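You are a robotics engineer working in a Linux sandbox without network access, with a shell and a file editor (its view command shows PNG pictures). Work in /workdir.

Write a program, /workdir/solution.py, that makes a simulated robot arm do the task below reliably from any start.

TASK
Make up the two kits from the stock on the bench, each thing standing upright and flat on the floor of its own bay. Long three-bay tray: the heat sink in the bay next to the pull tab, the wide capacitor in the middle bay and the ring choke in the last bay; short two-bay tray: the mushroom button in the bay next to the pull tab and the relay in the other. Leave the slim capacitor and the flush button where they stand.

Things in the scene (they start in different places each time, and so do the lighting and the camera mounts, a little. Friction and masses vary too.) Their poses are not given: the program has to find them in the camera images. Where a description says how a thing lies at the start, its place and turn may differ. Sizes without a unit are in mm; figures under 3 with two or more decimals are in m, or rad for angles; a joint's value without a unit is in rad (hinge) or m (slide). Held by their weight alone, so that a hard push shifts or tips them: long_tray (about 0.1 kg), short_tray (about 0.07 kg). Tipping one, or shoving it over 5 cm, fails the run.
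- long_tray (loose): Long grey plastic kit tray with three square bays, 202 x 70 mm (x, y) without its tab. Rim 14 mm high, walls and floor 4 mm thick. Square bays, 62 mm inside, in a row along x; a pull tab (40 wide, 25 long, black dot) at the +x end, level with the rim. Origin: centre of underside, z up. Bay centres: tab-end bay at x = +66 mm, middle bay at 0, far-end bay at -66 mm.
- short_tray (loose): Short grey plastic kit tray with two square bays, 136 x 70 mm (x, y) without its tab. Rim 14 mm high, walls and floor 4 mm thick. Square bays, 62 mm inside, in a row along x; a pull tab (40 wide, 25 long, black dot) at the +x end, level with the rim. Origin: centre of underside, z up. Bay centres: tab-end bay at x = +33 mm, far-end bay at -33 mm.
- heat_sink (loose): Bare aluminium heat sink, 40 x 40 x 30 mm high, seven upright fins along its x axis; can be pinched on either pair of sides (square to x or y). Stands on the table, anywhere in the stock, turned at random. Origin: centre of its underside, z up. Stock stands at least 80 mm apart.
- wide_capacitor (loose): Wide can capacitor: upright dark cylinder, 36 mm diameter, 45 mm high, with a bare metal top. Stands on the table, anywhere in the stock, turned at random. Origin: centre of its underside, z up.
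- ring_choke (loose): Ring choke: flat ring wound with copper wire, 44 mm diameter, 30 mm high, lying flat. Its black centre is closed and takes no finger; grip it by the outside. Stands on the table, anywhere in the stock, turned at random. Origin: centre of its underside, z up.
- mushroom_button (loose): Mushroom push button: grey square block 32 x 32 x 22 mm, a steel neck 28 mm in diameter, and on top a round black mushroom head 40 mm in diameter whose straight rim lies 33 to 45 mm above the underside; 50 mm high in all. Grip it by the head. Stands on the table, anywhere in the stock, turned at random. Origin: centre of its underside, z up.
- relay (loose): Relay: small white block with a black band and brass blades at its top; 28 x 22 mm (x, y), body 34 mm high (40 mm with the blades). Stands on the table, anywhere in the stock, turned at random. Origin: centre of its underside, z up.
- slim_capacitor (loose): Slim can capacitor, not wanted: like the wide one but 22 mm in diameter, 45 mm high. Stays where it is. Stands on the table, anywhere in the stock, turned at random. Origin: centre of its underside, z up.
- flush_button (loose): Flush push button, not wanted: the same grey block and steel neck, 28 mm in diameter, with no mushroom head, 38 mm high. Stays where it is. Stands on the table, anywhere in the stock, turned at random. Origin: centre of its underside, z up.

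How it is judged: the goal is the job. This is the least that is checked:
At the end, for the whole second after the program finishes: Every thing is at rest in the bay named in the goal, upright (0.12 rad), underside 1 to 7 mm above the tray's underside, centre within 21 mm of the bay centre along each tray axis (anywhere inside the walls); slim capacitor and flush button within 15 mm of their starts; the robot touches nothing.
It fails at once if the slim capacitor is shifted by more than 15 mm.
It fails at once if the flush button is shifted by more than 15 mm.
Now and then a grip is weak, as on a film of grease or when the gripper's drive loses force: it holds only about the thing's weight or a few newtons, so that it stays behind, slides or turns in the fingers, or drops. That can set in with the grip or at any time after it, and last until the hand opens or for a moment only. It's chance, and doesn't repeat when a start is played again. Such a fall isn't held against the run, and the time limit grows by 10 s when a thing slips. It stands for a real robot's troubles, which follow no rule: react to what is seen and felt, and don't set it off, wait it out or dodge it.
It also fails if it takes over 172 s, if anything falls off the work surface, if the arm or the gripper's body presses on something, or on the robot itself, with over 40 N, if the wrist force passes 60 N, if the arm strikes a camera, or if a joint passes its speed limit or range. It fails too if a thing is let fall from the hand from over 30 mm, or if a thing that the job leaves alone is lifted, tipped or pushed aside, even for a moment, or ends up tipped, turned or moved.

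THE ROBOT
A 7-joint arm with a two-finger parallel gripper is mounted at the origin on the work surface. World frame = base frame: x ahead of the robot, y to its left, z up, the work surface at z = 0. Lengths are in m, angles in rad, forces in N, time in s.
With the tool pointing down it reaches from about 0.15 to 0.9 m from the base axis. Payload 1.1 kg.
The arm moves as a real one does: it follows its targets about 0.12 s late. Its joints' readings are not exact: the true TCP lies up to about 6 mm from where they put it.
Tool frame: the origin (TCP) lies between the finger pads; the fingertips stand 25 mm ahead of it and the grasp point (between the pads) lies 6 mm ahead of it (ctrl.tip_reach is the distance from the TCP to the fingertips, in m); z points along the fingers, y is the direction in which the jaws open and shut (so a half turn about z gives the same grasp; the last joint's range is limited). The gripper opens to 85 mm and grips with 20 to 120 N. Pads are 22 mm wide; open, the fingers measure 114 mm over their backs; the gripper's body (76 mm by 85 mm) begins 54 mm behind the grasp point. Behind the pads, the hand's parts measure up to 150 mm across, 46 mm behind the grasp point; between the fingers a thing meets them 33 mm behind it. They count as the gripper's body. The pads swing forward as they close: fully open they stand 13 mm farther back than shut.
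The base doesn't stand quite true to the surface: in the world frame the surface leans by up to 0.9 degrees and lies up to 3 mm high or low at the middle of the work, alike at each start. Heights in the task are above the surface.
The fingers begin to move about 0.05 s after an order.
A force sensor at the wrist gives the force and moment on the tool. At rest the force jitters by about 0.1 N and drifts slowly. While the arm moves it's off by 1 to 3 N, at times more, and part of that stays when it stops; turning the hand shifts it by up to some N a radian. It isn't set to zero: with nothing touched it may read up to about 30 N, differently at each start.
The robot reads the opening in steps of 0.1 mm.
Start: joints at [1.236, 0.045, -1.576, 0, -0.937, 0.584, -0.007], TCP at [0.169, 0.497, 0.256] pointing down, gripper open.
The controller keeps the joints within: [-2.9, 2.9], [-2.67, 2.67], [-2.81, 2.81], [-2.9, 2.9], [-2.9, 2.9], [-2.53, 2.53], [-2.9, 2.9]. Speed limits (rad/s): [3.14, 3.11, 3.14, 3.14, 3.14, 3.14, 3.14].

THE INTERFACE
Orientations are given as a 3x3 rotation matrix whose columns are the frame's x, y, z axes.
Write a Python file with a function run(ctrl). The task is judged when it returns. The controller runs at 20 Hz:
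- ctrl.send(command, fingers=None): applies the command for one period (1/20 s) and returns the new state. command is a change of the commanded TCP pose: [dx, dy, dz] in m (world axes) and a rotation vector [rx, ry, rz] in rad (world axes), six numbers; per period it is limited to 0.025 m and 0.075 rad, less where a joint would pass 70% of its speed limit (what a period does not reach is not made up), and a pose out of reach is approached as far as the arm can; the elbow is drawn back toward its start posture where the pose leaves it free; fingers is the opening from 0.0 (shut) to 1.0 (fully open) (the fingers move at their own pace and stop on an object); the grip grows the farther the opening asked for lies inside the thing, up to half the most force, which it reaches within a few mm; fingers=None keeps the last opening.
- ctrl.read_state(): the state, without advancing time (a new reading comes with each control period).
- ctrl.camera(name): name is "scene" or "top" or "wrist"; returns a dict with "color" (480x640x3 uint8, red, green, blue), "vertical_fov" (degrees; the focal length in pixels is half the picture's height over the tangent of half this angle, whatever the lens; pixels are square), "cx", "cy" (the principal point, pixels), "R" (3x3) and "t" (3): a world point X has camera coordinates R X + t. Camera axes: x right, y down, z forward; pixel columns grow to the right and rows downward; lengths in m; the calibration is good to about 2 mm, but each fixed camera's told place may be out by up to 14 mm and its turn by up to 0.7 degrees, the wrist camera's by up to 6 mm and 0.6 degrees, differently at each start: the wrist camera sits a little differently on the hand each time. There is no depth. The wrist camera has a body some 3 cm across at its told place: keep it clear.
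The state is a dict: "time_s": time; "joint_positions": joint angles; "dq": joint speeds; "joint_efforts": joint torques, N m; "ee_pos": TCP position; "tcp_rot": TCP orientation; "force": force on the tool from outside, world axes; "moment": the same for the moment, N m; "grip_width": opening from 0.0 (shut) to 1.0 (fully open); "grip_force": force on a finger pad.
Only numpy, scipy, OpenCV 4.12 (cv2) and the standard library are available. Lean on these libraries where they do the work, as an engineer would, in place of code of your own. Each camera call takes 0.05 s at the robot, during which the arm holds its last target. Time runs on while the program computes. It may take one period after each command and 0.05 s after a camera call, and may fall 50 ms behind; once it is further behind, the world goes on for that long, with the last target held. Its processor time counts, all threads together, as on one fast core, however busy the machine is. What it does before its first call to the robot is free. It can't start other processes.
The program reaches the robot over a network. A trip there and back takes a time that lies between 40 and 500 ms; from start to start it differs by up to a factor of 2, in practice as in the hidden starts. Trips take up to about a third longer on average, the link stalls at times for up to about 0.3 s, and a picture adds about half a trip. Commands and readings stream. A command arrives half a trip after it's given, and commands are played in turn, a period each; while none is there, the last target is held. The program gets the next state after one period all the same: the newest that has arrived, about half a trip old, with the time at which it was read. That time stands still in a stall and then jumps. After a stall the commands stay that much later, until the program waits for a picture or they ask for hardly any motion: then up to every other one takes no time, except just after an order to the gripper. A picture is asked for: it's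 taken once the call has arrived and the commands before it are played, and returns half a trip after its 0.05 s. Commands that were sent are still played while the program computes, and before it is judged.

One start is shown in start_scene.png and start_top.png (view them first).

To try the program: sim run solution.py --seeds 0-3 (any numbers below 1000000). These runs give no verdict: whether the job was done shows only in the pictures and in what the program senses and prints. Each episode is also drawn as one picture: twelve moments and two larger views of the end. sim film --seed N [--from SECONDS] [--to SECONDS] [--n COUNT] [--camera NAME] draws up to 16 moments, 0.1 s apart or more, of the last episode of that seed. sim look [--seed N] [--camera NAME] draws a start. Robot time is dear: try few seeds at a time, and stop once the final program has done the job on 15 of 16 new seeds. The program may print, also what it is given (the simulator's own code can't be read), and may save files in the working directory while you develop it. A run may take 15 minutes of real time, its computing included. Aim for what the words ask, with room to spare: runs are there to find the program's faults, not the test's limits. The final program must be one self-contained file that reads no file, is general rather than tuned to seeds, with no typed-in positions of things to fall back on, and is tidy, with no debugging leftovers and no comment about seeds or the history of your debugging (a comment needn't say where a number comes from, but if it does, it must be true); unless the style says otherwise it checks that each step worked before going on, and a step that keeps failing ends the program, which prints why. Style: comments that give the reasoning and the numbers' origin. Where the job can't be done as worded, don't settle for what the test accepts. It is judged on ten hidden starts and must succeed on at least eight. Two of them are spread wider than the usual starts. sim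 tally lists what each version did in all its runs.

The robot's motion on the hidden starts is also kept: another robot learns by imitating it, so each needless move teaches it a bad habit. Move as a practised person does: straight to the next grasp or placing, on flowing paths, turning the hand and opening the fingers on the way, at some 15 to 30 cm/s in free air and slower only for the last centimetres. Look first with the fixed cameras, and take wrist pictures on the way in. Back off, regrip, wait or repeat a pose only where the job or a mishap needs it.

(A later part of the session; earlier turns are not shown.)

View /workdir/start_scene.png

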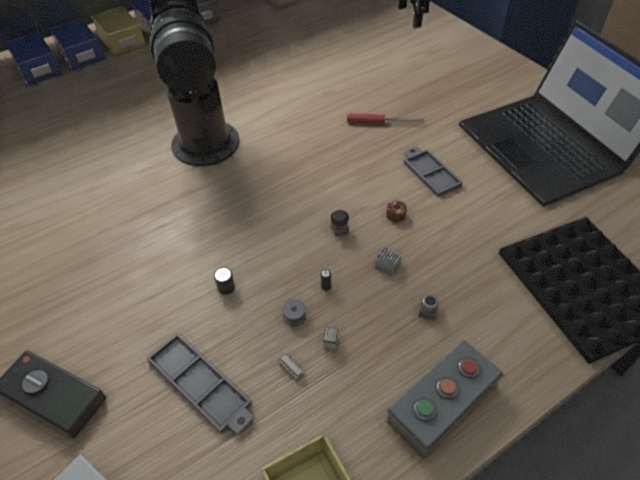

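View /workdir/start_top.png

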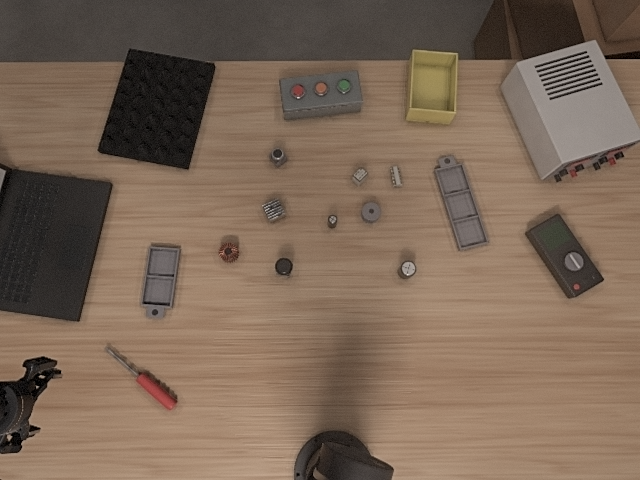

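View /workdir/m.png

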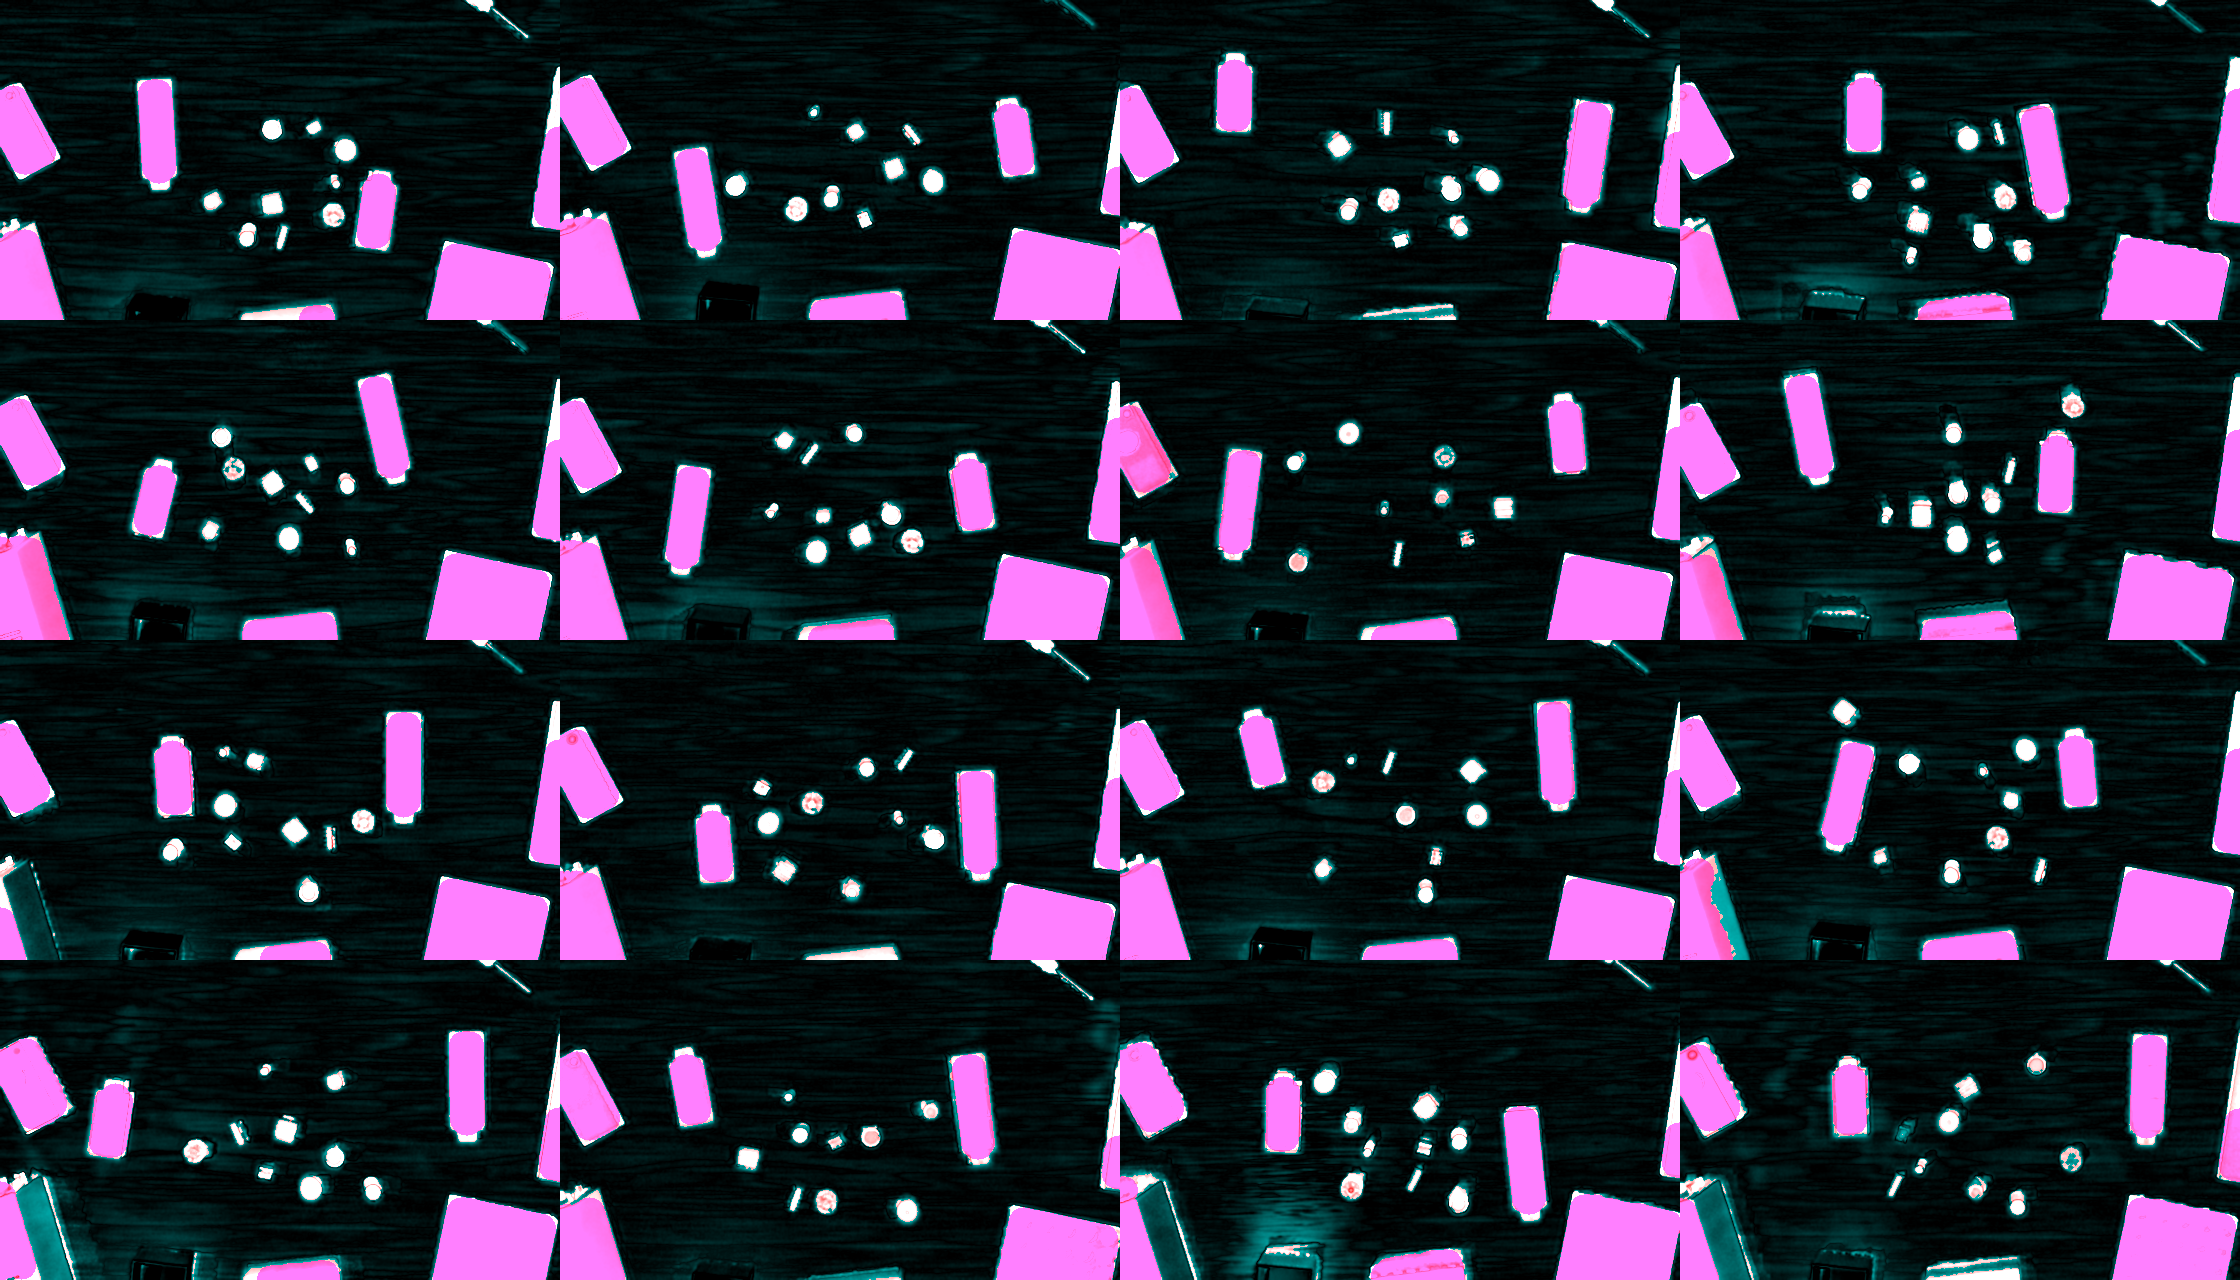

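```bash
cd /workdir; cat >> vis0.py <<'E'

def looks(m,row,col):
    """features"""
    p=cv2.getRectSubPix(m,(31,31),(col,row))
    g,r,l=cv2.split(p)
    yy,xx=np.mgrid[-15:16,-15:16]*2.
    rad=np.hypot(xx,yy)
    w=((g-.25)/.5).clip(0,1)*(rad<30)
    tot=w.sum()+3
    d=np.stack([xx,yy],-1).reshape(-1,2)
    ev=np.linalg.eigvalsh((d*w.reshape(-1,1)).T@d/tot+4*np.eye(2))
    ring=lambda a,lo,hi:a[(rad>=lo)&(rad<hi)].mean()
    rough=np.abs(l-cv2.GaussianBlur(l,(0,0),1.5))
    return np.array([np.sqrt(4*4*tot/np.pi),np.sqrt(ev[1]/ev[0]),ring(r,8,20),ring(l,0,6),ring(l,10,15),ring(l,0,6)-ring(l,10,15),ring(rough,0,7),ring(rough,8,15)])
def candidates(v):
    m=v.plan(CORNER,.035,SHAPE,STEP)
    g,r,l=cv2.split(cv2.GaussianBlur(m,(0,0),.8))
    solid=np.maximum.reduce([g/.6,r/.2,(-l-.3)/.5]).clip(0,1)
    mask=cv2.morphologyEx((solid>.7).astype('u1'),cv2.MORPH_CLOSE,disc(3))
    mask=ndimage.binary_fill_holes(mask).astype('u1')
    big=cv2.morphologyEx(mask,cv2.MORPH_OPEN,disc(29))
    near=cv2.dilate(big,disc(5))|(cv2.dilate(big,disc(19))&mask)
    free=1-cv2.dilate(big,disc(21))
    l0=m[...,2]
    rough=cv2.GaussianBlur(np.abs(l0-cv2.GaussianBlur(l0,(0,0),1.5)),(0,0),1)
    w=(g.clip(0,1)+(r/.25).clip(0,1)+(-l-.3).clip(0,.4)+(3*rough).clip(0,.4))*(1-near)
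    resp=cv2.GaussianBlur(w,(0,0),4.5)-cv2.GaussianBlur(w,(0,0),12)
    pk=(resp==cv2.dilate(resp,disc(41)))&(resp>.06)&(free>0)
    pk[:15]=pk[-15:]=pk[:,:15]=pk[:,-15:]=0
    rc=np.argwhere(pk);rc=rc[np.argsort(-resp[pk])]
    out=[]
    top=((g-.3).clip(0,.4)+(r-.1).clip(0,.15)*3+.1*(w-.3).clip(0,1))*(1-near)
    for row,col in rc:
        c=np.array([row,col],float)
        for _ in range(3):
            p=cv2.getRectSubPix(top.astype('f'),(29,29),(c[1],c[0]))*disc(29)
            c+=np.array(ndimage.center_of_mass(p+1e-4))-14
        out.append((c,resp[row,col],looks(m*(1-near)[...,None],*c)))
    return out
E
cat > t3.py <<'E'
from common import *; from vis0 import *
A=[]
for i in range(140):
    v=View(top(i));cs=candidates(v);im=v.plan(CORNER,.035,SHAPE,STEP,v.rgb)
    A.append([(c,r,f,cv2.getRectSubPix(im,(32,32),(c[1],c[0]))[...,::-1]) for c,r,f in cs])
    if i<20:print(i,len(cs),np.array([r for c,r,f in cs]))
pickle.dump(A,open('cands.pkl','wb'))
for i in (0,6,14):
  for c,r,f,_ in A[i]:print(i,CORNER+c*STEP,round(r,2),f)
grid([cv2.resize(a[k][3],(96,96)) if k<len(a) else np.zeros((96,96,3),'u1') for a in (A[0],A[6],A[14],A[15]) for k in range(13)],13)
E
python3 t3.py
```

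View /workdir/m.png

```text
0 10 [0.679 0.67  0.62  0.588 0.518 0.5   0.444 0.375 0.357 0.245]
1 10 [0.772 0.737 0.678 0.636 0.607 0.545 0.496 0.422 0.418 0.102]
2 12 [0.755 0.75  0.594 0.593 0.53  0.527 0.503 0.459 0.432 0.217 0.077 0.065]
3 13 [0.672 0.623 0.62  0.594 0.583 0.521 0.426 0.422 0.368 0.224 0.165 0.163 0.152]
4 11 [0.644 0.572 0.571 0.541 0.54  0.517 0.453 0.412 0.386 0.23  0.19 ]
5 10 [0.713 0.675 0.662 0.621 0.616 0.555 0.462 0.441 0.389 0.243]
6 9 [0.556 0.535 0.528 0.516 0.495 0.415 0.397 0.381 0.378]
7 13 [0.607 0.603 0.601 0.595 0.59  0.549 0.467 0.463 0.454 0.366 0.246 0.202 0.072]
8 12 [0.72  0.699 0.607 0.607 0.592 0.533 0.465 0.438 0.381 0.201 0.166 0.153]
9 12 [0.628 0.62  0.618 0.527 0.522 0.519 0.493 0.431 0.409 0.238 0.068 0.064]
10 11 [0.675 0.623 0.594 0.571 0.512 0.502 0.428 0.375 0.371 0.184 0.067]
11 12 [0.673 0.64  0.618 0.608 0.607 0.516 0.459 0.417 0.396 0.179 0.153 0.14 ]
12 14 [0.709 0.647 0.622 0.587 0.562 0.508 0.496 0.471 0.443 0.419 0.261 0.229 0.215 0.103]
13 10 [0.579 0.569 0.536 0.53  0.481 0.473 0.412 0.393 0.389 0.242]
14 13 [0.7   0.603 0.583 0.578 0.544 0.529 0.446 0.442 0.3   0.3   0.26  0.222 0.219]
15 14 [0.522 0.5   0.474 0.458 0.412 0.411 0.397 0.289 0.277 0.211 0.196 0.156 0.065 0.063]
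16 14 [0.692 0.636 0.631 0.628 0.61  0.567 0.494 0.486 0.39  0.25  0.232 0.229 0.121 0.062]
17 12 [0.609 0.543 0.543 0.511 0.508 0.45  0.416 0.411 0.381 0.216 0.079 0.066]
18 13 [0.698 0.677 0.644 0.632 0.604 0.595 0.582 0.489 0.44  0.418 0.201 0.108 0.077]
19 10 [0.632 0.575 0.557 0.493 0.443 0.43  0.425 0.424 0.42  0.225]
0 [ 0.602 -0.136] 0.68 [29.809  1.167 -0.097 -0.775 -0.432 -0.343  0.153  0.135]
0 [ 0.458 -0.016] 0.67 [27.266  1.072 -0.048 -0.747 -0.805  0.058  0.025  0.073]
0 [0.628 0.104] 0.62 [ 3.909  1.     0.19  -0.626 -0.546 -0.08   0.131  0.094]
0 [0.499 0.13 ] 0.59 [41.545  1.048 -0.163 -0.69  -0.189 -0.501  0.154  0.033]
0 [ 0.607 -0.017] 0.52 [39.905  1.007 -0.133 -0.235 -0.198 -0.037  0.063  0.064]
0 [ 0.675 -0.067] 0.5 [29.273  1.089 -0.075  0.15   0.069  0.081  0.036  0.125]
0 [0.455 0.067] 0.44 [24.009  1.281 -0.067  0.215  0.     0.215  0.037  0.072]
0 [0.566 0.111] 0.37 [14.732  1.098  0.002  0.104 -0.414  0.518  0.171  0.115]
0 [0.673 0.003] 0.36 [24.25   3.306 -0.052  0.279 -0.103  0.381  0.087  0.073]
0 [0.259 0.475] 0.25 [14.322  6.465 -0.001 -0.022 -0.2    0.178  0.155  0.077]
6 [0.575 0.206] 0.56 [36.172  1.127 -0.103 -0.264 -0.116 -0.148  0.163  0.105]
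6 [0.473 0.088] 0.54 [ 3.909  1.     0.138 -0.724 -0.358 -0.367  0.094  0.082]
6 [ 0.485 -0.212] 0.53 [27.996  1.069 -0.06   0.074  0.097 -0.023  0.052  0.114]
6 [0.552 0.083] 0.52 [18.823  1.138 -0.049 -0.633 -0.387 -0.246  0.112  0.108]
6 [ 0.426 -0.103] 0.49 [37.017  1.084 -0.116 -0.567 -0.183 -0.384  0.104  0.025]
6 [ 0.68  -0.204] 0.41 [15.536  1.939 -0.028 -0.654 -0.656  0.002  0.031  0.054]
6 [0.634 0.132] 0.4 [ 9.441  1.519 -0.006 -0.672 -0.422 -0.25   0.126  0.125]
6 [ 0.579 -0.033] 0.38 [11.699  1.324  0.004 -0.049 -0.352  0.302  0.126  0.107]
6 [ 0.668 -0.005] 0.38 [22.331  3.534 -0.04   0.223 -0.126  0.349  0.106  0.091]
14 [ 0.649 -0.095] 0.7 [ 4.471  2.819  0.223 -0.356 -0.659  0.303  0.089  0.114]
14 [0.494 0.05 ] 0.6 [41.057  1.067 -0.11  -0.079 -0.169  0.089  0.195  0.234]
14 [0.684 0.117] 0.58 [25.64   1.05  -0.028 -0.593 -0.821  0.228  0.024  0.093]
14 [ 0.528 -0.098] 0.58 [26.877  1.044 -0.053 -0.643 -0.217 -0.426  0.1    0.214]
14 [0.562 0.118] 0.54 [29.705  1.049 -0.063  0.206  0.078  0.128  0.032  0.123]
14 [ 0.443 -0.152] 0.53 [40.789  1.064 -0.117 -0.58  -0.09  -0.49   0.14   0.032]
14 [ 0.581 -0.065] 0.45 [15.851  1.322 -0.004  0.288 -0.371  0.659  0.178  0.15 ]
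14 [0.574 0.048] 0.44 [ 8.974  1.178  0.001 -0.783 -0.661 -0.122  0.097  0.149]
14 [ 0.64  -0.498] 0.3 [ 4.537  3.656  0.016 -0.855 -0.561 -0.294  0.058  0.095]
14 [0.639 0.029] 0.3 [21.624  3.256 -0.035  0.301  0.013  0.288  0.057  0.059]
14 [ 0.747 -0.438] 0.26 [ 3.909  1.     0.014 -0.736 -0.373 -0.362  0.116  0.058]
14 [0.234 0.473] 0.22 [14.819  6.823 -0.018 -0.031 -0.132  0.101  0.128  0.066]
14 [ 0.787 -0.254] 0.22 [ 7.244  3.152  0.074 -0.616 -0.609 -0.007  0.028  0.035]
```

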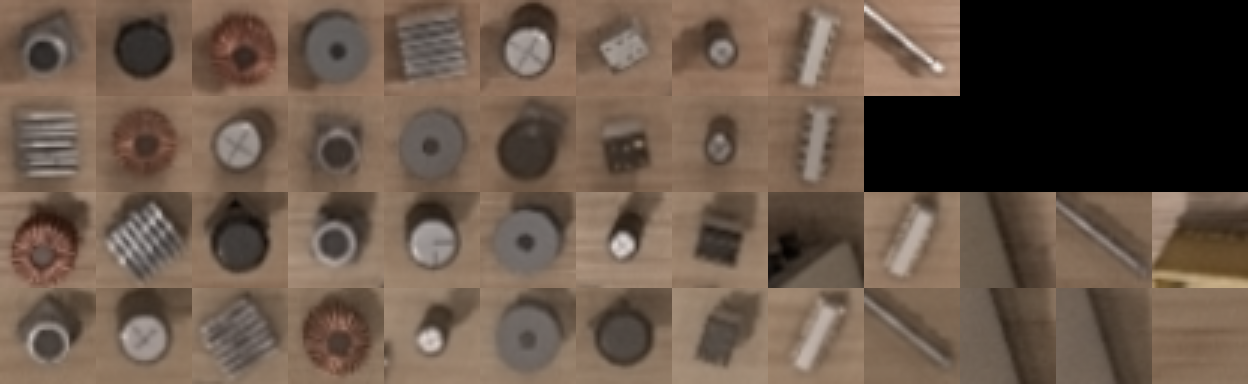

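```bash
cd /workdir; sed -i 's/ring(l,0,6)-ring(l,10,15),ring(rough,0,7)/ring(l,6,10),ring(l,16,20),ring(rough,0,7)/' vis0.py; python3 t3.py >/dev/null; cat > t4.py <<'E'
from common import *; from vis0 import *
A=pickle.load(open('cands.pkl','rb'))
A=[[a for a in s if abs(CORNER[1]+a[0][1]*STEP)<.43 and CORNER[0]+a[0][0]*STEP<.77] for s in A]
names='flush mush choke spool sink wide relayw slim strip relayd'.split()
def F(a): f=a[2].copy();f[1]=np.log(f[1]);return f
mu=np.array([F(a) for a in A[0][:9]]+[F(A[6][6])])
sd=np.tile([6,.2,.04,.2,.2,.2,.2,.06,.05],(10,1));sd[9,1]=.5;sd[2,1]=.6
for it in range(6):
    G=[[] for _ in names];marg=[]
    for i,s in enumerate(A):
        X=np.array([F(a) for a in s]);z=(X[None]-mu[:,None])/sd[:,None]
        C=(3*np.log1p(z*z/5)).sum(2)+np.log(sd/sd.mean(0)).sum(1)[:,None]
        C9=C[:9].copy();C9[6]=np.minimum(C[6],C[9])
        r,c=linear_sum_assignment(C9);tot=C9[r,c].sum();mm=[]
        for k,j in zip(r,c):
            G[9 if k==6 and C[9,j]<C[6,j] else k].append((C9[k,j],i,s[j]))
            D=C9.copy();D[k,j]=99;a,b=linear_sum_assignment(D);mm.append(D[a,b].sum()-tot)
        marg.append((round(min(mm),1),i,names[np.argmin(mm)],len(s)))
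    mu=np.array([np.median([F(a[2]) for a in g],0) for g in G]);sd=np.array([np.std([F(a[2]) for a in g],0) for g in G])
    sd=np.maximum(sd,[2,.08,.02,.08,.08,.08,.08,.02,.02])
print(sorted(marg)[:12])
for n,m,s,g in zip(names,mu,sd,G):print(n,len(g),m,s,sorted(round(a[0]) for a in g)[-4:])
P=np.array([CORNER+a[2][0]*STEP for g in G for a in g]);print(P.min(0),P.max(0))
pickle.dump((mu,sd),open('mu.pkl','wb'))
ims=[]
for g in G:
    g=sorted(g,key=lambda a:-a[0])[:24]
    for a in g:
        im=cv2.resize(a[2][3],(80,80));cv2.putText(im,str(a[1]),(0,10),0,.4,(0,255,0));ims.append(im)
grid(ims,24)
E
python3 t4.py
```

View /workdir/m.png

```text
[(np.float64(1.0), 41, 'sink', 13), (np.float64(1.1), 108, 'choke', 11), (np.float64(1.2), 75, 'choke', 10), (np.float64(4.8), 98, 'flush', 9), (np.float64(4.9), 87, 'spool', 9), (np.float64(5.1), 21, 'flush', 10), (np.float64(5.2), 54, 'spool', 9), (np.float64(5.6), 58, 'spool', 12), (np.float64(5.7), 131, 'flush', 11), (np.float64(6.0), 111, 'spool', 9), (np.float64(6.0), 134, 'flush', 10), (np.float64(6.3), 34, 'spool', 10)]
flush 140 [26.809  0.092 -0.062 -0.656 -0.379 -0.459 -0.358  0.115  0.141] [3.814 0.08  0.02  0.155 0.12  0.136 0.08  0.029 0.032] [9, 11, 14, 15]
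mush 140 [26.064  0.113 -0.029 -0.631 -0.728 -0.625 -0.942  0.016  0.073] [5.239 0.126 0.02  0.144 0.132 0.146 0.169 0.02  0.024] [10, 12, 12, 15]
choke 140 [ 3.909  0.     0.182 -0.653 -0.446 -0.518 -0.532  0.101  0.093] [2.    0.183 0.036 0.178 0.096 0.133 0.106 0.027 0.02 ] [11, 15, 15, 15]
spool 140 [41.02   0.084 -0.118 -0.566 -0.154 -0.265 -0.185  0.121  0.031] [3.205 0.08  0.021 0.13  0.08  0.08  0.08  0.034 0.02 ] [7, 9, 9, 13]
sink 140 [40.219  0.055 -0.108 -0.262 -0.236 -0.241 -0.231  0.101  0.1  ] [3.324 0.08  0.021 0.148 0.131 0.145 0.118 0.044 0.038] [12, 13, 13, 15]
wide 140 [29.809  0.058 -0.068  0.096  0.097  0.178 -0.472  0.056  0.121] [2.    0.08  0.02  0.144 0.116 0.14  0.08  0.02  0.02 ] [8, 8, 9, 11]
relayw 50 [23.136  0.227 -0.051  0.176 -0.02   0.149 -0.185  0.038  0.087] [2.03 0.11 0.02 0.08 0.08 0.08 0.08 0.02 0.02] [2, 3, 6, 14]
slim 140 [15.019  0.174 -0.002  0.056 -0.374 -0.284 -0.162  0.171  0.12 ] [2.    0.165 0.02  0.187 0.08  0.14  0.08  0.027 0.02 ] [11, 11, 12, 13]
strip 140 [23.287  1.162 -0.039  0.236 -0.124  0.022 -0.093  0.089  0.087] [2.   0.08 0.02 0.08 0.08 0.08 0.08 0.02 0.02] [6, 6, 6, 6]
relayd 90 [ 9.832  0.367 -0.007 -0.767 -0.577 -0.74  -0.249  0.07   0.129] [2.895 0.244 0.02  0.141 0.135 0.166 0.08  0.041 0.031] [9, 10, 11, 19]
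[ 0.342 -0.284] [0.766 0.254]
```

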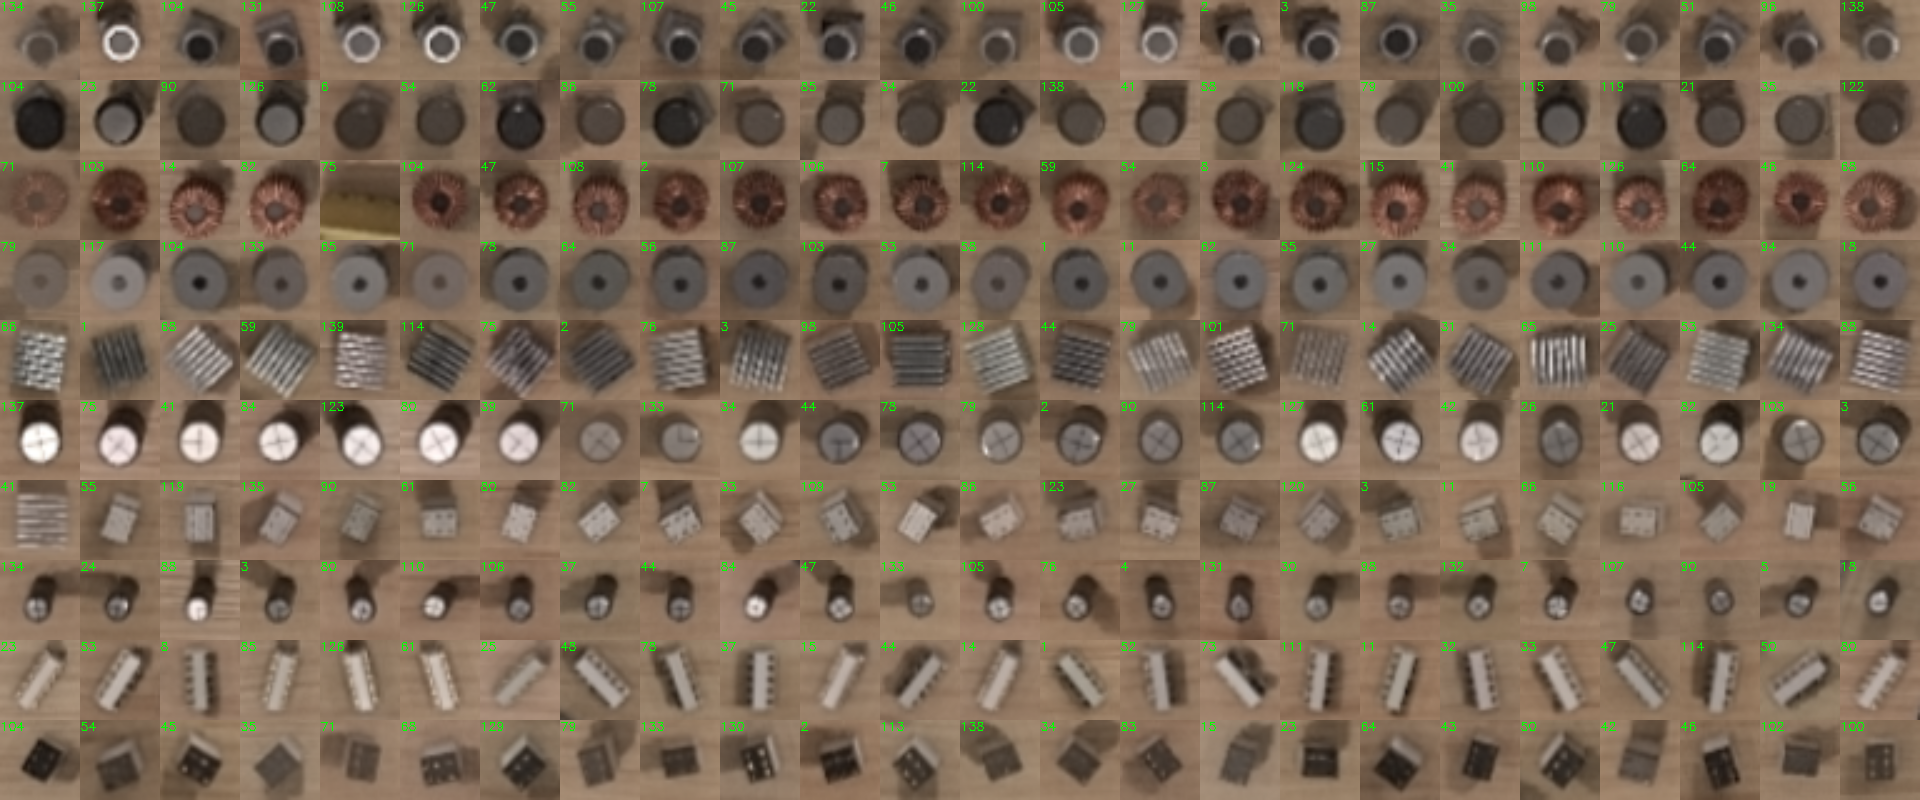

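```bash
cd /workdir; mkdir -p src; cat > src/a_head.py <<'E'
"""Make up two kits from loose stock with a parallel gripper.

The overhead camera names every item and places it to within a centimetre or
two.  The wrist camera, calibrated against the finger pads, then measures each
item just before it is gripped and each bay just before it is filled.  Further
pictures, taken while the fingers work and the arm stands anyway, check the
grip and the placing.  Lengths are in metres, angles in radians.
"""
from dataclasses import dataclass

import cv2
import numpy as np
from scipy import ndimage
from scipy.optimize import least_squares, linear_sum_assignment
from scipy.spatial.transform import Rotation

cv2.setNumThreads(1)  # All threads' time counts, so more of them gain nothing.


class Failure(Exception):
    """A step that cannot be completed; the message says why."""


def turn(yaw):
    return Rotation.from_euler("z", yaw).as_matrix()


def wrap(angle, period=2 * np.pi):
    return (angle + period / 2) % period - period / 2


def disc(diameter):
    return cv2.getStructuringElement(cv2.MORPH_ELLIPSE, (diameter, diameter))


def blur(image, sigma):
    return cv2.GaussianBlur(image, (0, 0), sigma)


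def sample(image, pixels):
    """Interpolated values at a 2-D array of (column, row) positions."""
    return cv2.remap(image, pixels.astype(np.float32), None, cv2.INTER_LINEAR,
                     borderMode=cv2.BORDER_REPLICATE)

E
cat > src/c_view.py <<'E'

# ------------------------------------------------------------------ pictures

class View:
    """A picture with its camera, as three maps relative to the bare bench.

    grey:  0 on wood, lit or shaded, and near 1 on colourless upward faces
           (side faces are lit by the bench and take on its colour);
    red:   positive on copper;
    light: log brightness.
    Ratios to the nearby wood make the maps independent of the lighting.
    """

    def __init__(self, shot, mount=np.eye(4)):
        self.rgb = shot["color"]
        self.R = mount[:3, :3] @ shot["R"]
        self.t = mount[:3, :3] @ shot["t"] + mount[:3, 3]
        self.eye = -self.R.T @ self.t
        h, w = self.rgb.shape[:2]
        f = h / 2 / np.tan(np.radians(shot["vertical_fov"]) / 2)
        self.K = np.array([[f, 0, shot["cx"]], [0, f, shot["cy"]], [0, 0, 1]])

        log = cv2.log(self.rgb.astype(np.float32) + 6)  # + 6 calms the noise in blacks
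        small = cv2.resize(log, (w // 8, h // 8), interpolation=cv2.INTER_AREA)
        warm, red = small[..., 0] - small[..., 2], small[..., 0] - small[..., 1]
        wood = (warm > 0.2) & (red > 0.02) & (red < 0.7 * warm) & (small[..., 1] > 4.1)
        if wood.sum() < 50:
            raise Failure("the bench is not in the picture")
        wood &= warm > 0.65 * np.median(warm[wood])
        typical = np.median(small[wood], axis=0)
        wood = cv2.erode(wood.astype(np.float32), np.ones((2, 2)))
        bench = ((blur(small * wood[..., None], 3) + 0.01 * typical)
                 / (blur(wood, 3)[..., None] + 0.01))
        bench = cv2.resize(bench, (w, h))
        r, g, b = cv2.split(log - bench)
        self.maps = cv2.merge([(b - r) / (bench[..., 0] - bench[..., 2]), r - g, (r + g + b) / 3])
        self.clear = np.ones((h, w), np.float32)  # 0 where something blocks the view

    def project(self, points):
        p = (points @ self.R.T + self.t) @ self.K.T
        return p[..., :2] / np.maximum(p[..., 2:], 1e-3)

    def block(self, corners):
        """Ignore what lies behind the convex body with these corners."""
        hull = cv2.convexHull(self.project(corners).astype(np.int32))
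        cv2.fillConvexPoly(self.clear, hull, 0)

    def plan(self, image, corner, z, shape, step):
        """The image as a map of the level plane z: rows along x, columns along y."""
        H = self.R @ np.array([[0, step, corner[0]], [step, 0, corner[1]], [0, 0, z]])
        H[:, 2] += self.t
        return cv2.warpPerspective(image, self.K @ H, shape[::-1],
                                   flags=cv2.INTER_LINEAR | cv2.WARP_INVERSE_MAP)

    def slide(self, point, z):
        """The point at height z that is seen in the same direction."""
        return self.eye + (point - self.eye) * (z - self.eye[2]) / (point[2] - self.eye[2])


def peak_offsets(response, offsets):
    """Per row, the interpolated position and the height of the largest response."""
    k = response[:, 1:-1].argmax(axis=1) + 1
    a, b, c = (response[np.arange(len(k)), k + i] for i in (-1, 0, 1))
    shift = (0.5 * (a - c) / np.minimum(a - 2 * b + c, -1e-6)).clip(-0.5, 0.5)
    return offsets[k] + shift * (offsets[1] - offsets[0]), b


def calibrate_wrist(shot, state):
    """Correction (4x4, camera frame) to the wrist camera's told pose.

    The fully open pads stand at known places in the tool frame and show dark
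    against the bench, so the camera is moved until their edges fit.
    """
    tip, gap, half = tip_reach(MAX_OPENING), MAX_OPENING / 2, PAD_WIDTH / 2
    points, along, inward = [], [], []
    for side in (-1, 1):
        for u in np.linspace(0, 1, 8):  # Each edge stops short of the rounded corners.
            points += [(0.007 - 0.013 * u, side * gap, tip),
                       (-half, side * gap, tip - 0.006 - 0.018 * u),
                       (half, side * (gap + 0.001 + 0.004 * u), tip)]
            along += [(1, 0, 0), (0, 0, 1), (0, 1, 0)]
            inward += [(0, side, 0), (0, side, 0), (-1, 0, 0)]
    view, tool = View(shot), state["tcp_rot"]
    world = np.array(points) @ tool.T + state["ee_pos"]
    told = view.project(world)
    normal = (view.project(world + 1e-3 * np.array(along) @ tool.T) - told) @ [[0, 1], [-1, 0]]
    normal /= np.linalg.norm(normal, axis=1, keepdims=True)
    into = view.project(world + 1e-3 * np.array(inward) @ tool.T) - told
    normal *= np.sign((normal * into).sum(axis=1))[:, None]
    light = blur(view.rgb.astype(np.float32).mean(axis=2), 0.8)

    def darkening(pixels):
        n = normal[:, None]
        return sample(light, pixels - n) - sample(light, pixels + n)

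    # 6 mm and 0.6 degrees of error come to about 25 pixels at the pads.
    shifts = np.mgrid[-28:29, -28:29].reshape(2, -1).T
    best = np.tanh(darkening(told[:, None] + shifts) / 30).sum(axis=0).argmax()
    pixels = told + shifts[best]

    def mount(x):
        M = np.eye(4)
        M[:3, :3], M[:3, 3] = Rotation.from_rotvec(x[3:]).as_matrix(), x[:3]
        return M

    def predict(x):
        M = mount(x)
        p = ((world @ view.R.T + view.t) @ M[:3, :3].T + M[:3, 3]) @ view.K.T
        return p[:, :2] / p[:, 2:]

    x, spread = np.zeros(6), np.array([0.004] * 3 + [0.005] * 3)
    for reach in (6, 3):
        offsets = np.arange(-reach, reach + 0.1, 0.5)
        found, _ = peak_offsets(darkening(pixels[:, None] + offsets[:, None] * normal[:, None]), offsets)
        seen = pixels + found[:, None] * normal
        fit = least_squares(lambda x: np.r_[((predict(x) - seen) * normal).sum(axis=1), x / spread],
                            x, loss="soft_l1", x_scale=spread)
        x, pixels = fit.x, predict(fit.x)
    if np.median(np.abs(fit.fun[:-6])) > 1.5:
        return None
    return mount(x)


# ------------------------------------------------------------------ outlines
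# An outline is an array of rows (x, y, nx, ny, outer): points on the edges of
# a level face, their normals, and whether the edge borders on something else.

def circle(radius, outer=1, count=40):
    a = np.linspace(0, 2 * np.pi, count, endpoint=False)
    n = np.c_[np.cos(a), np.sin(a)]
    return np.c_[radius * n, n, np.full(count, outer)]


def rectangle(length, width, x=0.0, outer=1, pitch=0.003):
    rows = []
    for sign in (-1, 1):
        rows += [(x + u, sign * width / 2, 0, sign, outer)
                 for u in np.linspace(-0.44, 0.44, round(length / pitch)) * length]
        rows += [(x + sign * length / 2, u, sign, 0, outer)
                 for u in np.linspace(-0.44, 0.44, round(width / pitch)) * width]
    return np.array(rows)


def placed(outline, yaw):
    R = turn(yaw)[:2, :2]
    return outline[:, :2] @ R.T, outline[:, 2:4] @ R.T


def edge_strength(d_light, d_colour, outer):
    """Evidence, 0 to 1, for an edge from the outward changes of two maps.

    Brightness may change either way; the face's own colour must end there.
    """
    light = np.tanh(np.abs(d_light) / 0.2)
    return np.where(outer, 0.5 * light + 0.5 * np.tanh(-d_colour / 0.15), 0.6 * light)


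@dataclass
class Match:
    centre: np.ndarray  # of the face, in the world
    yaw: float
    score: float  # mean edge strength


def search(view, outline, centre, reach, yaws, copper=False, step=0.001):
    """Try an outline at every place within reach of centre and at every yaw."""
    r = int(reach / step)
    half = r + int(np.hypot(*outline[:, :2].T).max() / step) + 3
    where = (centre[:2] - half * step, centre[2], (2 * half + 1,) * 2, step)
    maps = blur(view.plan(view.maps, *where), 0.7)
    clear = cv2.erode(view.plan(view.clear, *where), disc(5))
    colour = maps[..., 1] * 3 if copper else maps[..., 0]
    d_light, d_colour = np.gradient(2 * maps[..., 2]), np.gradient(2 * colour)
    responses = {}

    def response(octant, outer):
        if (octant, outer) not in responses:
            c, s = np.float32([np.cos(octant * np.pi / 8), np.sin(octant * np.pi / 8)])
            e = edge_strength(c * d_light[0] + s * d_light[1], c * d_colour[0] + s * d_colour[1], outer)
            responses[octant, outer] = e * clear + 0.25 * (1 - clear)  # hidden: no evidence either way
        return responses[octant, outer]

    best = Match(centre, 0.0, -np.inf)
    beyond = np.hypot(*np.mgrid[-r:r + 1, -r:r + 1]) > r
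    for yaw in yaws:
        points, normals = placed(outline, yaw)
        starts = np.rint(points / step).astype(int) + half - r
        octants = np.rint(np.arctan2(normals[:, 1], normals[:, 0]) * 8 / np.pi).astype(int) % 16
        total = np.zeros((2 * r + 1,) * 2, np.float32)
        for (i, j), octant, outer in zip(starts, octants, outline[:, 4]):
            total += response(octant, outer)[i:i + 2 * r + 1, j:j + 2 * r + 1]
        total[beyond] = -np.inf
        i, j = np.unravel_index(total.argmax(), total.shape)
        if total[i, j] / len(outline) > best.score:
            best = Match(centre + [(i - r) * step, (j - r) * step, 0], yaw, total[i, j] / len(outline))
    return best


def refine(view, outline, match, copper=False, z_spread=0.004):
    """Fit a found outline to the edges; its apparent size gives its height."""
    x = np.r_[match.centre, match.yaw]
    maps = blur(view.maps, 0.8)
    outer = outline[:, 4:] > 0
    for reach in (0.003, 0.002, 0.0015):
        points, normals = placed(outline, x[3])
        offsets = np.linspace(-reach, reach, 21)
        probe = x[:2] + points[:, None] + offsets[:, None] * normals[:, None]

        def pixels(shift):
            flat = probe + shift * normals[:, None]
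            return view.project(np.dstack([flat, np.full(flat.shape[:2], x[2])]))

        change = sample(maps, pixels(0.0006)) - sample(maps, pixels(-0.0006))
        colour = change[..., 1] * 3 if copper else change[..., 0]
        # Unsaturated here, so that the peak marks the steepest part of the edge.
        found, _ = peak_offsets(np.abs(change[..., 2]) - outer * colour, offsets)
        strength = edge_strength(change[..., 2], colour, outer).max(axis=1)
        here = pixels(0)[:, len(offsets) // 2][:, None]
        visible = (sample(view.clear, here)[:, 0] > 0.99) & np.all(
            (here[:, 0] > 4) & (here[:, 0] < np.array(view.rgb.shape[1::-1]) - 5), axis=1)
        if visible.sum() < 8:
            return Match(x[:3], x[3], 0.0)
        # Raising the face spreads its picture away from the point under the camera.
        spread = (x[:2] + points - view.eye[:2]) / (view.eye[2] - x[2])
        J = np.c_[normals, (spread * normals).sum(axis=1),
                  points[:, 0] * normals[:, 1] - points[:, 1] * normals[:, 0]]
        prior = 0.0006 / np.array([0.02, 0.02, z_spread, 0.3])  # edge noise over expected spread
        pull = np.r_[match.centre, match.yaw] - x
        dx = np.zeros(4)
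        for _ in range(4):  # Reweighting drops points that caught another edge.
            w = visible * strength.clip(0.05) / np.hypot(1, (J @ dx - found) / 0.0006)
            dx = np.linalg.lstsq(np.r_[J * w[:, None], np.diag(prior)],
                                 np.r_[found * w, prior * pull], rcond=None)[0]
        x = x + dx
    return Match(x[:3], x[3], strength[visible].mean())

E
cat > src/b_tmp.py <<'E'
MAX_OPENING=.085;PAD_WIDTH=.022
def tip_reach(w):
    rise=lambda w:np.sqrt(.057**2-(w/2-.005)**2)
    return .025-.013*(rise(0)-rise(w))/(rise(0)-rise(.085))
E
cat src/a_head.py src/b_tmp.py src/c_view.py > v1.py; cat > t5.py <<'E'
from common import *; from v1 import *; import time,glob
for i in range(17):
    d=L(i);t=time.time();M=calibrate_wrist(d['wrist'],d['s']);v=View(d['wrist'],M);s=d['s']
    print(i,(s['tcp_rot'].T@(v.eye-s['ee_pos']))*1e3,np.degrees(Rotation.from_matrix(M[:3,:3]).as_rotvec()),round(time.time()-t,3))
d=L(0);M=calibrate_wrist(d['wrist'],d['s'])
D=pickle.load(open(glob.glob('data/probe*')[0],'rb'))
def tray(n): return np.vstack([rectangle(.066*n+.004,.07,pitch=.005)]+[rectangle(.062,.062,x=.066*(k-(n-1)/2),outer=0,pitch=.008) for k in range(n)])
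T=[('mush',circle(.02),[.458,-.016,.045],[0]),('sink',rectangle(.04,.04),[.607,-.017,.03],np.arange(0,1.57,.1)),('relay',rectangle(.028,.022),[.455,.067,.034],np.arange(0,3.14,.13)),('choke',circle(.022),[.628,.104,.02],[0]),('slim',circle(.011),[.566,.111,.045],[0]),('long',tray(3),[.47,-.25,.014],np.arange(-.2,.2,.03)),('short',tray(2),[.62,.19,.014],np.arange(-.3,.3,.03))]
ims=[]
for n,c,s in D['pics'][3:]:
    t=time.time();v=View(c,M);print('view',time.time()-t);im=cv2.resize(c['color'][...,::-1],None,fx=1.5,fy=1.5)
    for nm,o,p,y in T:
        t=time.time();m0=search(v,o,np.array(p),.025,y,nm=='choke');m=refine(v,o,m0,nm=='choke');print(nm,m0.centre*1e3,round(m0.score,2),m.centre*1e3,round(m.yaw,3),round(m.score,2),round(time.time()-t,3))
        P=placed(o,m.yaw)[0];P=v.project(np.c_[P,0*P[:,0]]+m.centre)
        for q in P: cv2.circle(im,tuple(np.rint((q+.5)*1.5-.5).astype(int)),1,(0,255,0),-1)
    ims.append(im)
grid(ims,2)
E
python3 t5.py
```

View /workdir/m.png

```text
0 [  83.348    1.3   -113.891] [-0.764 -0.02  -0.33 ] 0.05
1 [  82.396    6.751 -114.722] [-0.804 -0.074 -0.162] 0.032
2 [  84.883    1.947 -116.177] [-0.65   0.067  0.289] 0.026
3 [  83.509    1.236 -116.772] [-0.258 -0.119 -0.435] 0.028
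4 [  80.552    3.302 -119.735] [-0.218  0.086 -0.273] 0.026
5 [  77.332    1.902 -117.844] [-0.237  0.168  0.232] 0.026
6 [  84.047    2.83  -115.137] [-0.295  0.09   0.038] 0.025
7 [  82.329    1.145 -114.075] [-0.076 -1.175 -0.217] 0.025
8 [  83.401    2.752 -113.953] [-0.101 -0.642  0.302] 0.029
9 [  80.69     0.69  -114.284] [-0.577  0.067  0.031] 0.026
10 [  84.609    6.855 -117.767] [-0.331  0.016 -0.212] 0.024
11 [  85.206    1.287 -117.226] [-0.638  0.086  0.152] 0.024
12 [  84.029    0.356 -119.236] [-0.117 -0.185 -0.024] 0.03
13 [  84.315   -1.771 -116.784] [-0.182 -0.092 -0.139] 0.023
14 [  82.653    1.567 -114.789] [-0.821  0.007 -0.063] 0.024
15 [  83.219    6.239 -115.559] [-0.121 -0.382 -0.283] 0.024
16 [  85.823   -1.095 -112.706] [-0.025 -1.659  0.094] 0.031
view 0.0041048526763916016
mush [447. -17.  45.] 0.63 [443.934 -18.461  37.7  ] 0.0 0.65 0.006
sink [595. -12.  30.] 0.58 [594.784 -11.941  29.658] 0.185 0.69 0.009
relay [446.  64.  34.] 0.8 [443.92   63.39   26.789] 2.103 0.83 0.009
choke [620. 102.  20.] 0.48 [620.626 102.422  19.548] 0.0 0.81 0.006
slim [554. 106.  45.] 0.86 [553.323 104.714  37.762] -0.0 0.82 0.004
long [ 446. -243.   14.] 0.25 [ 446. -243.   14.] -0.02 0.0 0.019
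short [630. 188.  14.] 0.39 [631.36  188.425  11.198] -0.144 0.59 0.022
view 0.0055010318756103516
mush [450. -18.  45.] 0.7 [438.687 -18.241  24.648] 0.0 0.84 0.005
sink [597. -19.  30.] 0.84 [597.647 -19.629  26.403] 0.178 0.88 0.009
relay [447.  63.  34.] 0.71 [444.717  64.74   28.76 ] 2.114 0.8 0.007
choke [623. 102.  20.] 0.56 [623.741 100.68   22.643] -0.0 0.73 0.007
slim [556. 105.  45.] 0.8 [554.331 112.787  29.831] -0.0 0.91 0.004
long [ 455. -237.   14.] 0.36 [ 455.421 -239.771   11.537] 0.053 0.48 0.024
short [627. 188.  14.] 0.38 [627.673 189.549  10.608] -0.152 0.65 0.021
view 0.009191274642944336
mush [450. -18.  45.] 0.73 [440.638 -13.996  30.276] -0.0 0.9 0.005
sink [598. -20.  30.] 0.59 [598.086 -20.923  31.103] 0.186 0.92 0.009
relay [463.  47.  34.] 0.47 [462.718  45.59   34.789] 2.175 0.57 0.007
choke [603. 104.  20.] 0.25 [603. 104.  20.] 0.0 0.0 0.003
slim [541. 111.  45.] 0.25 [541. 111.  45.] 0.0 0.0 0.003
long [ 450. -238.   14.] 0.34 [ 450.625 -236.695   15.25 ] 0.032 0.42 0.021
short [595. 190.  14.] 0.25 [595. 190.  14.] -0.3 0.0 0.017
```

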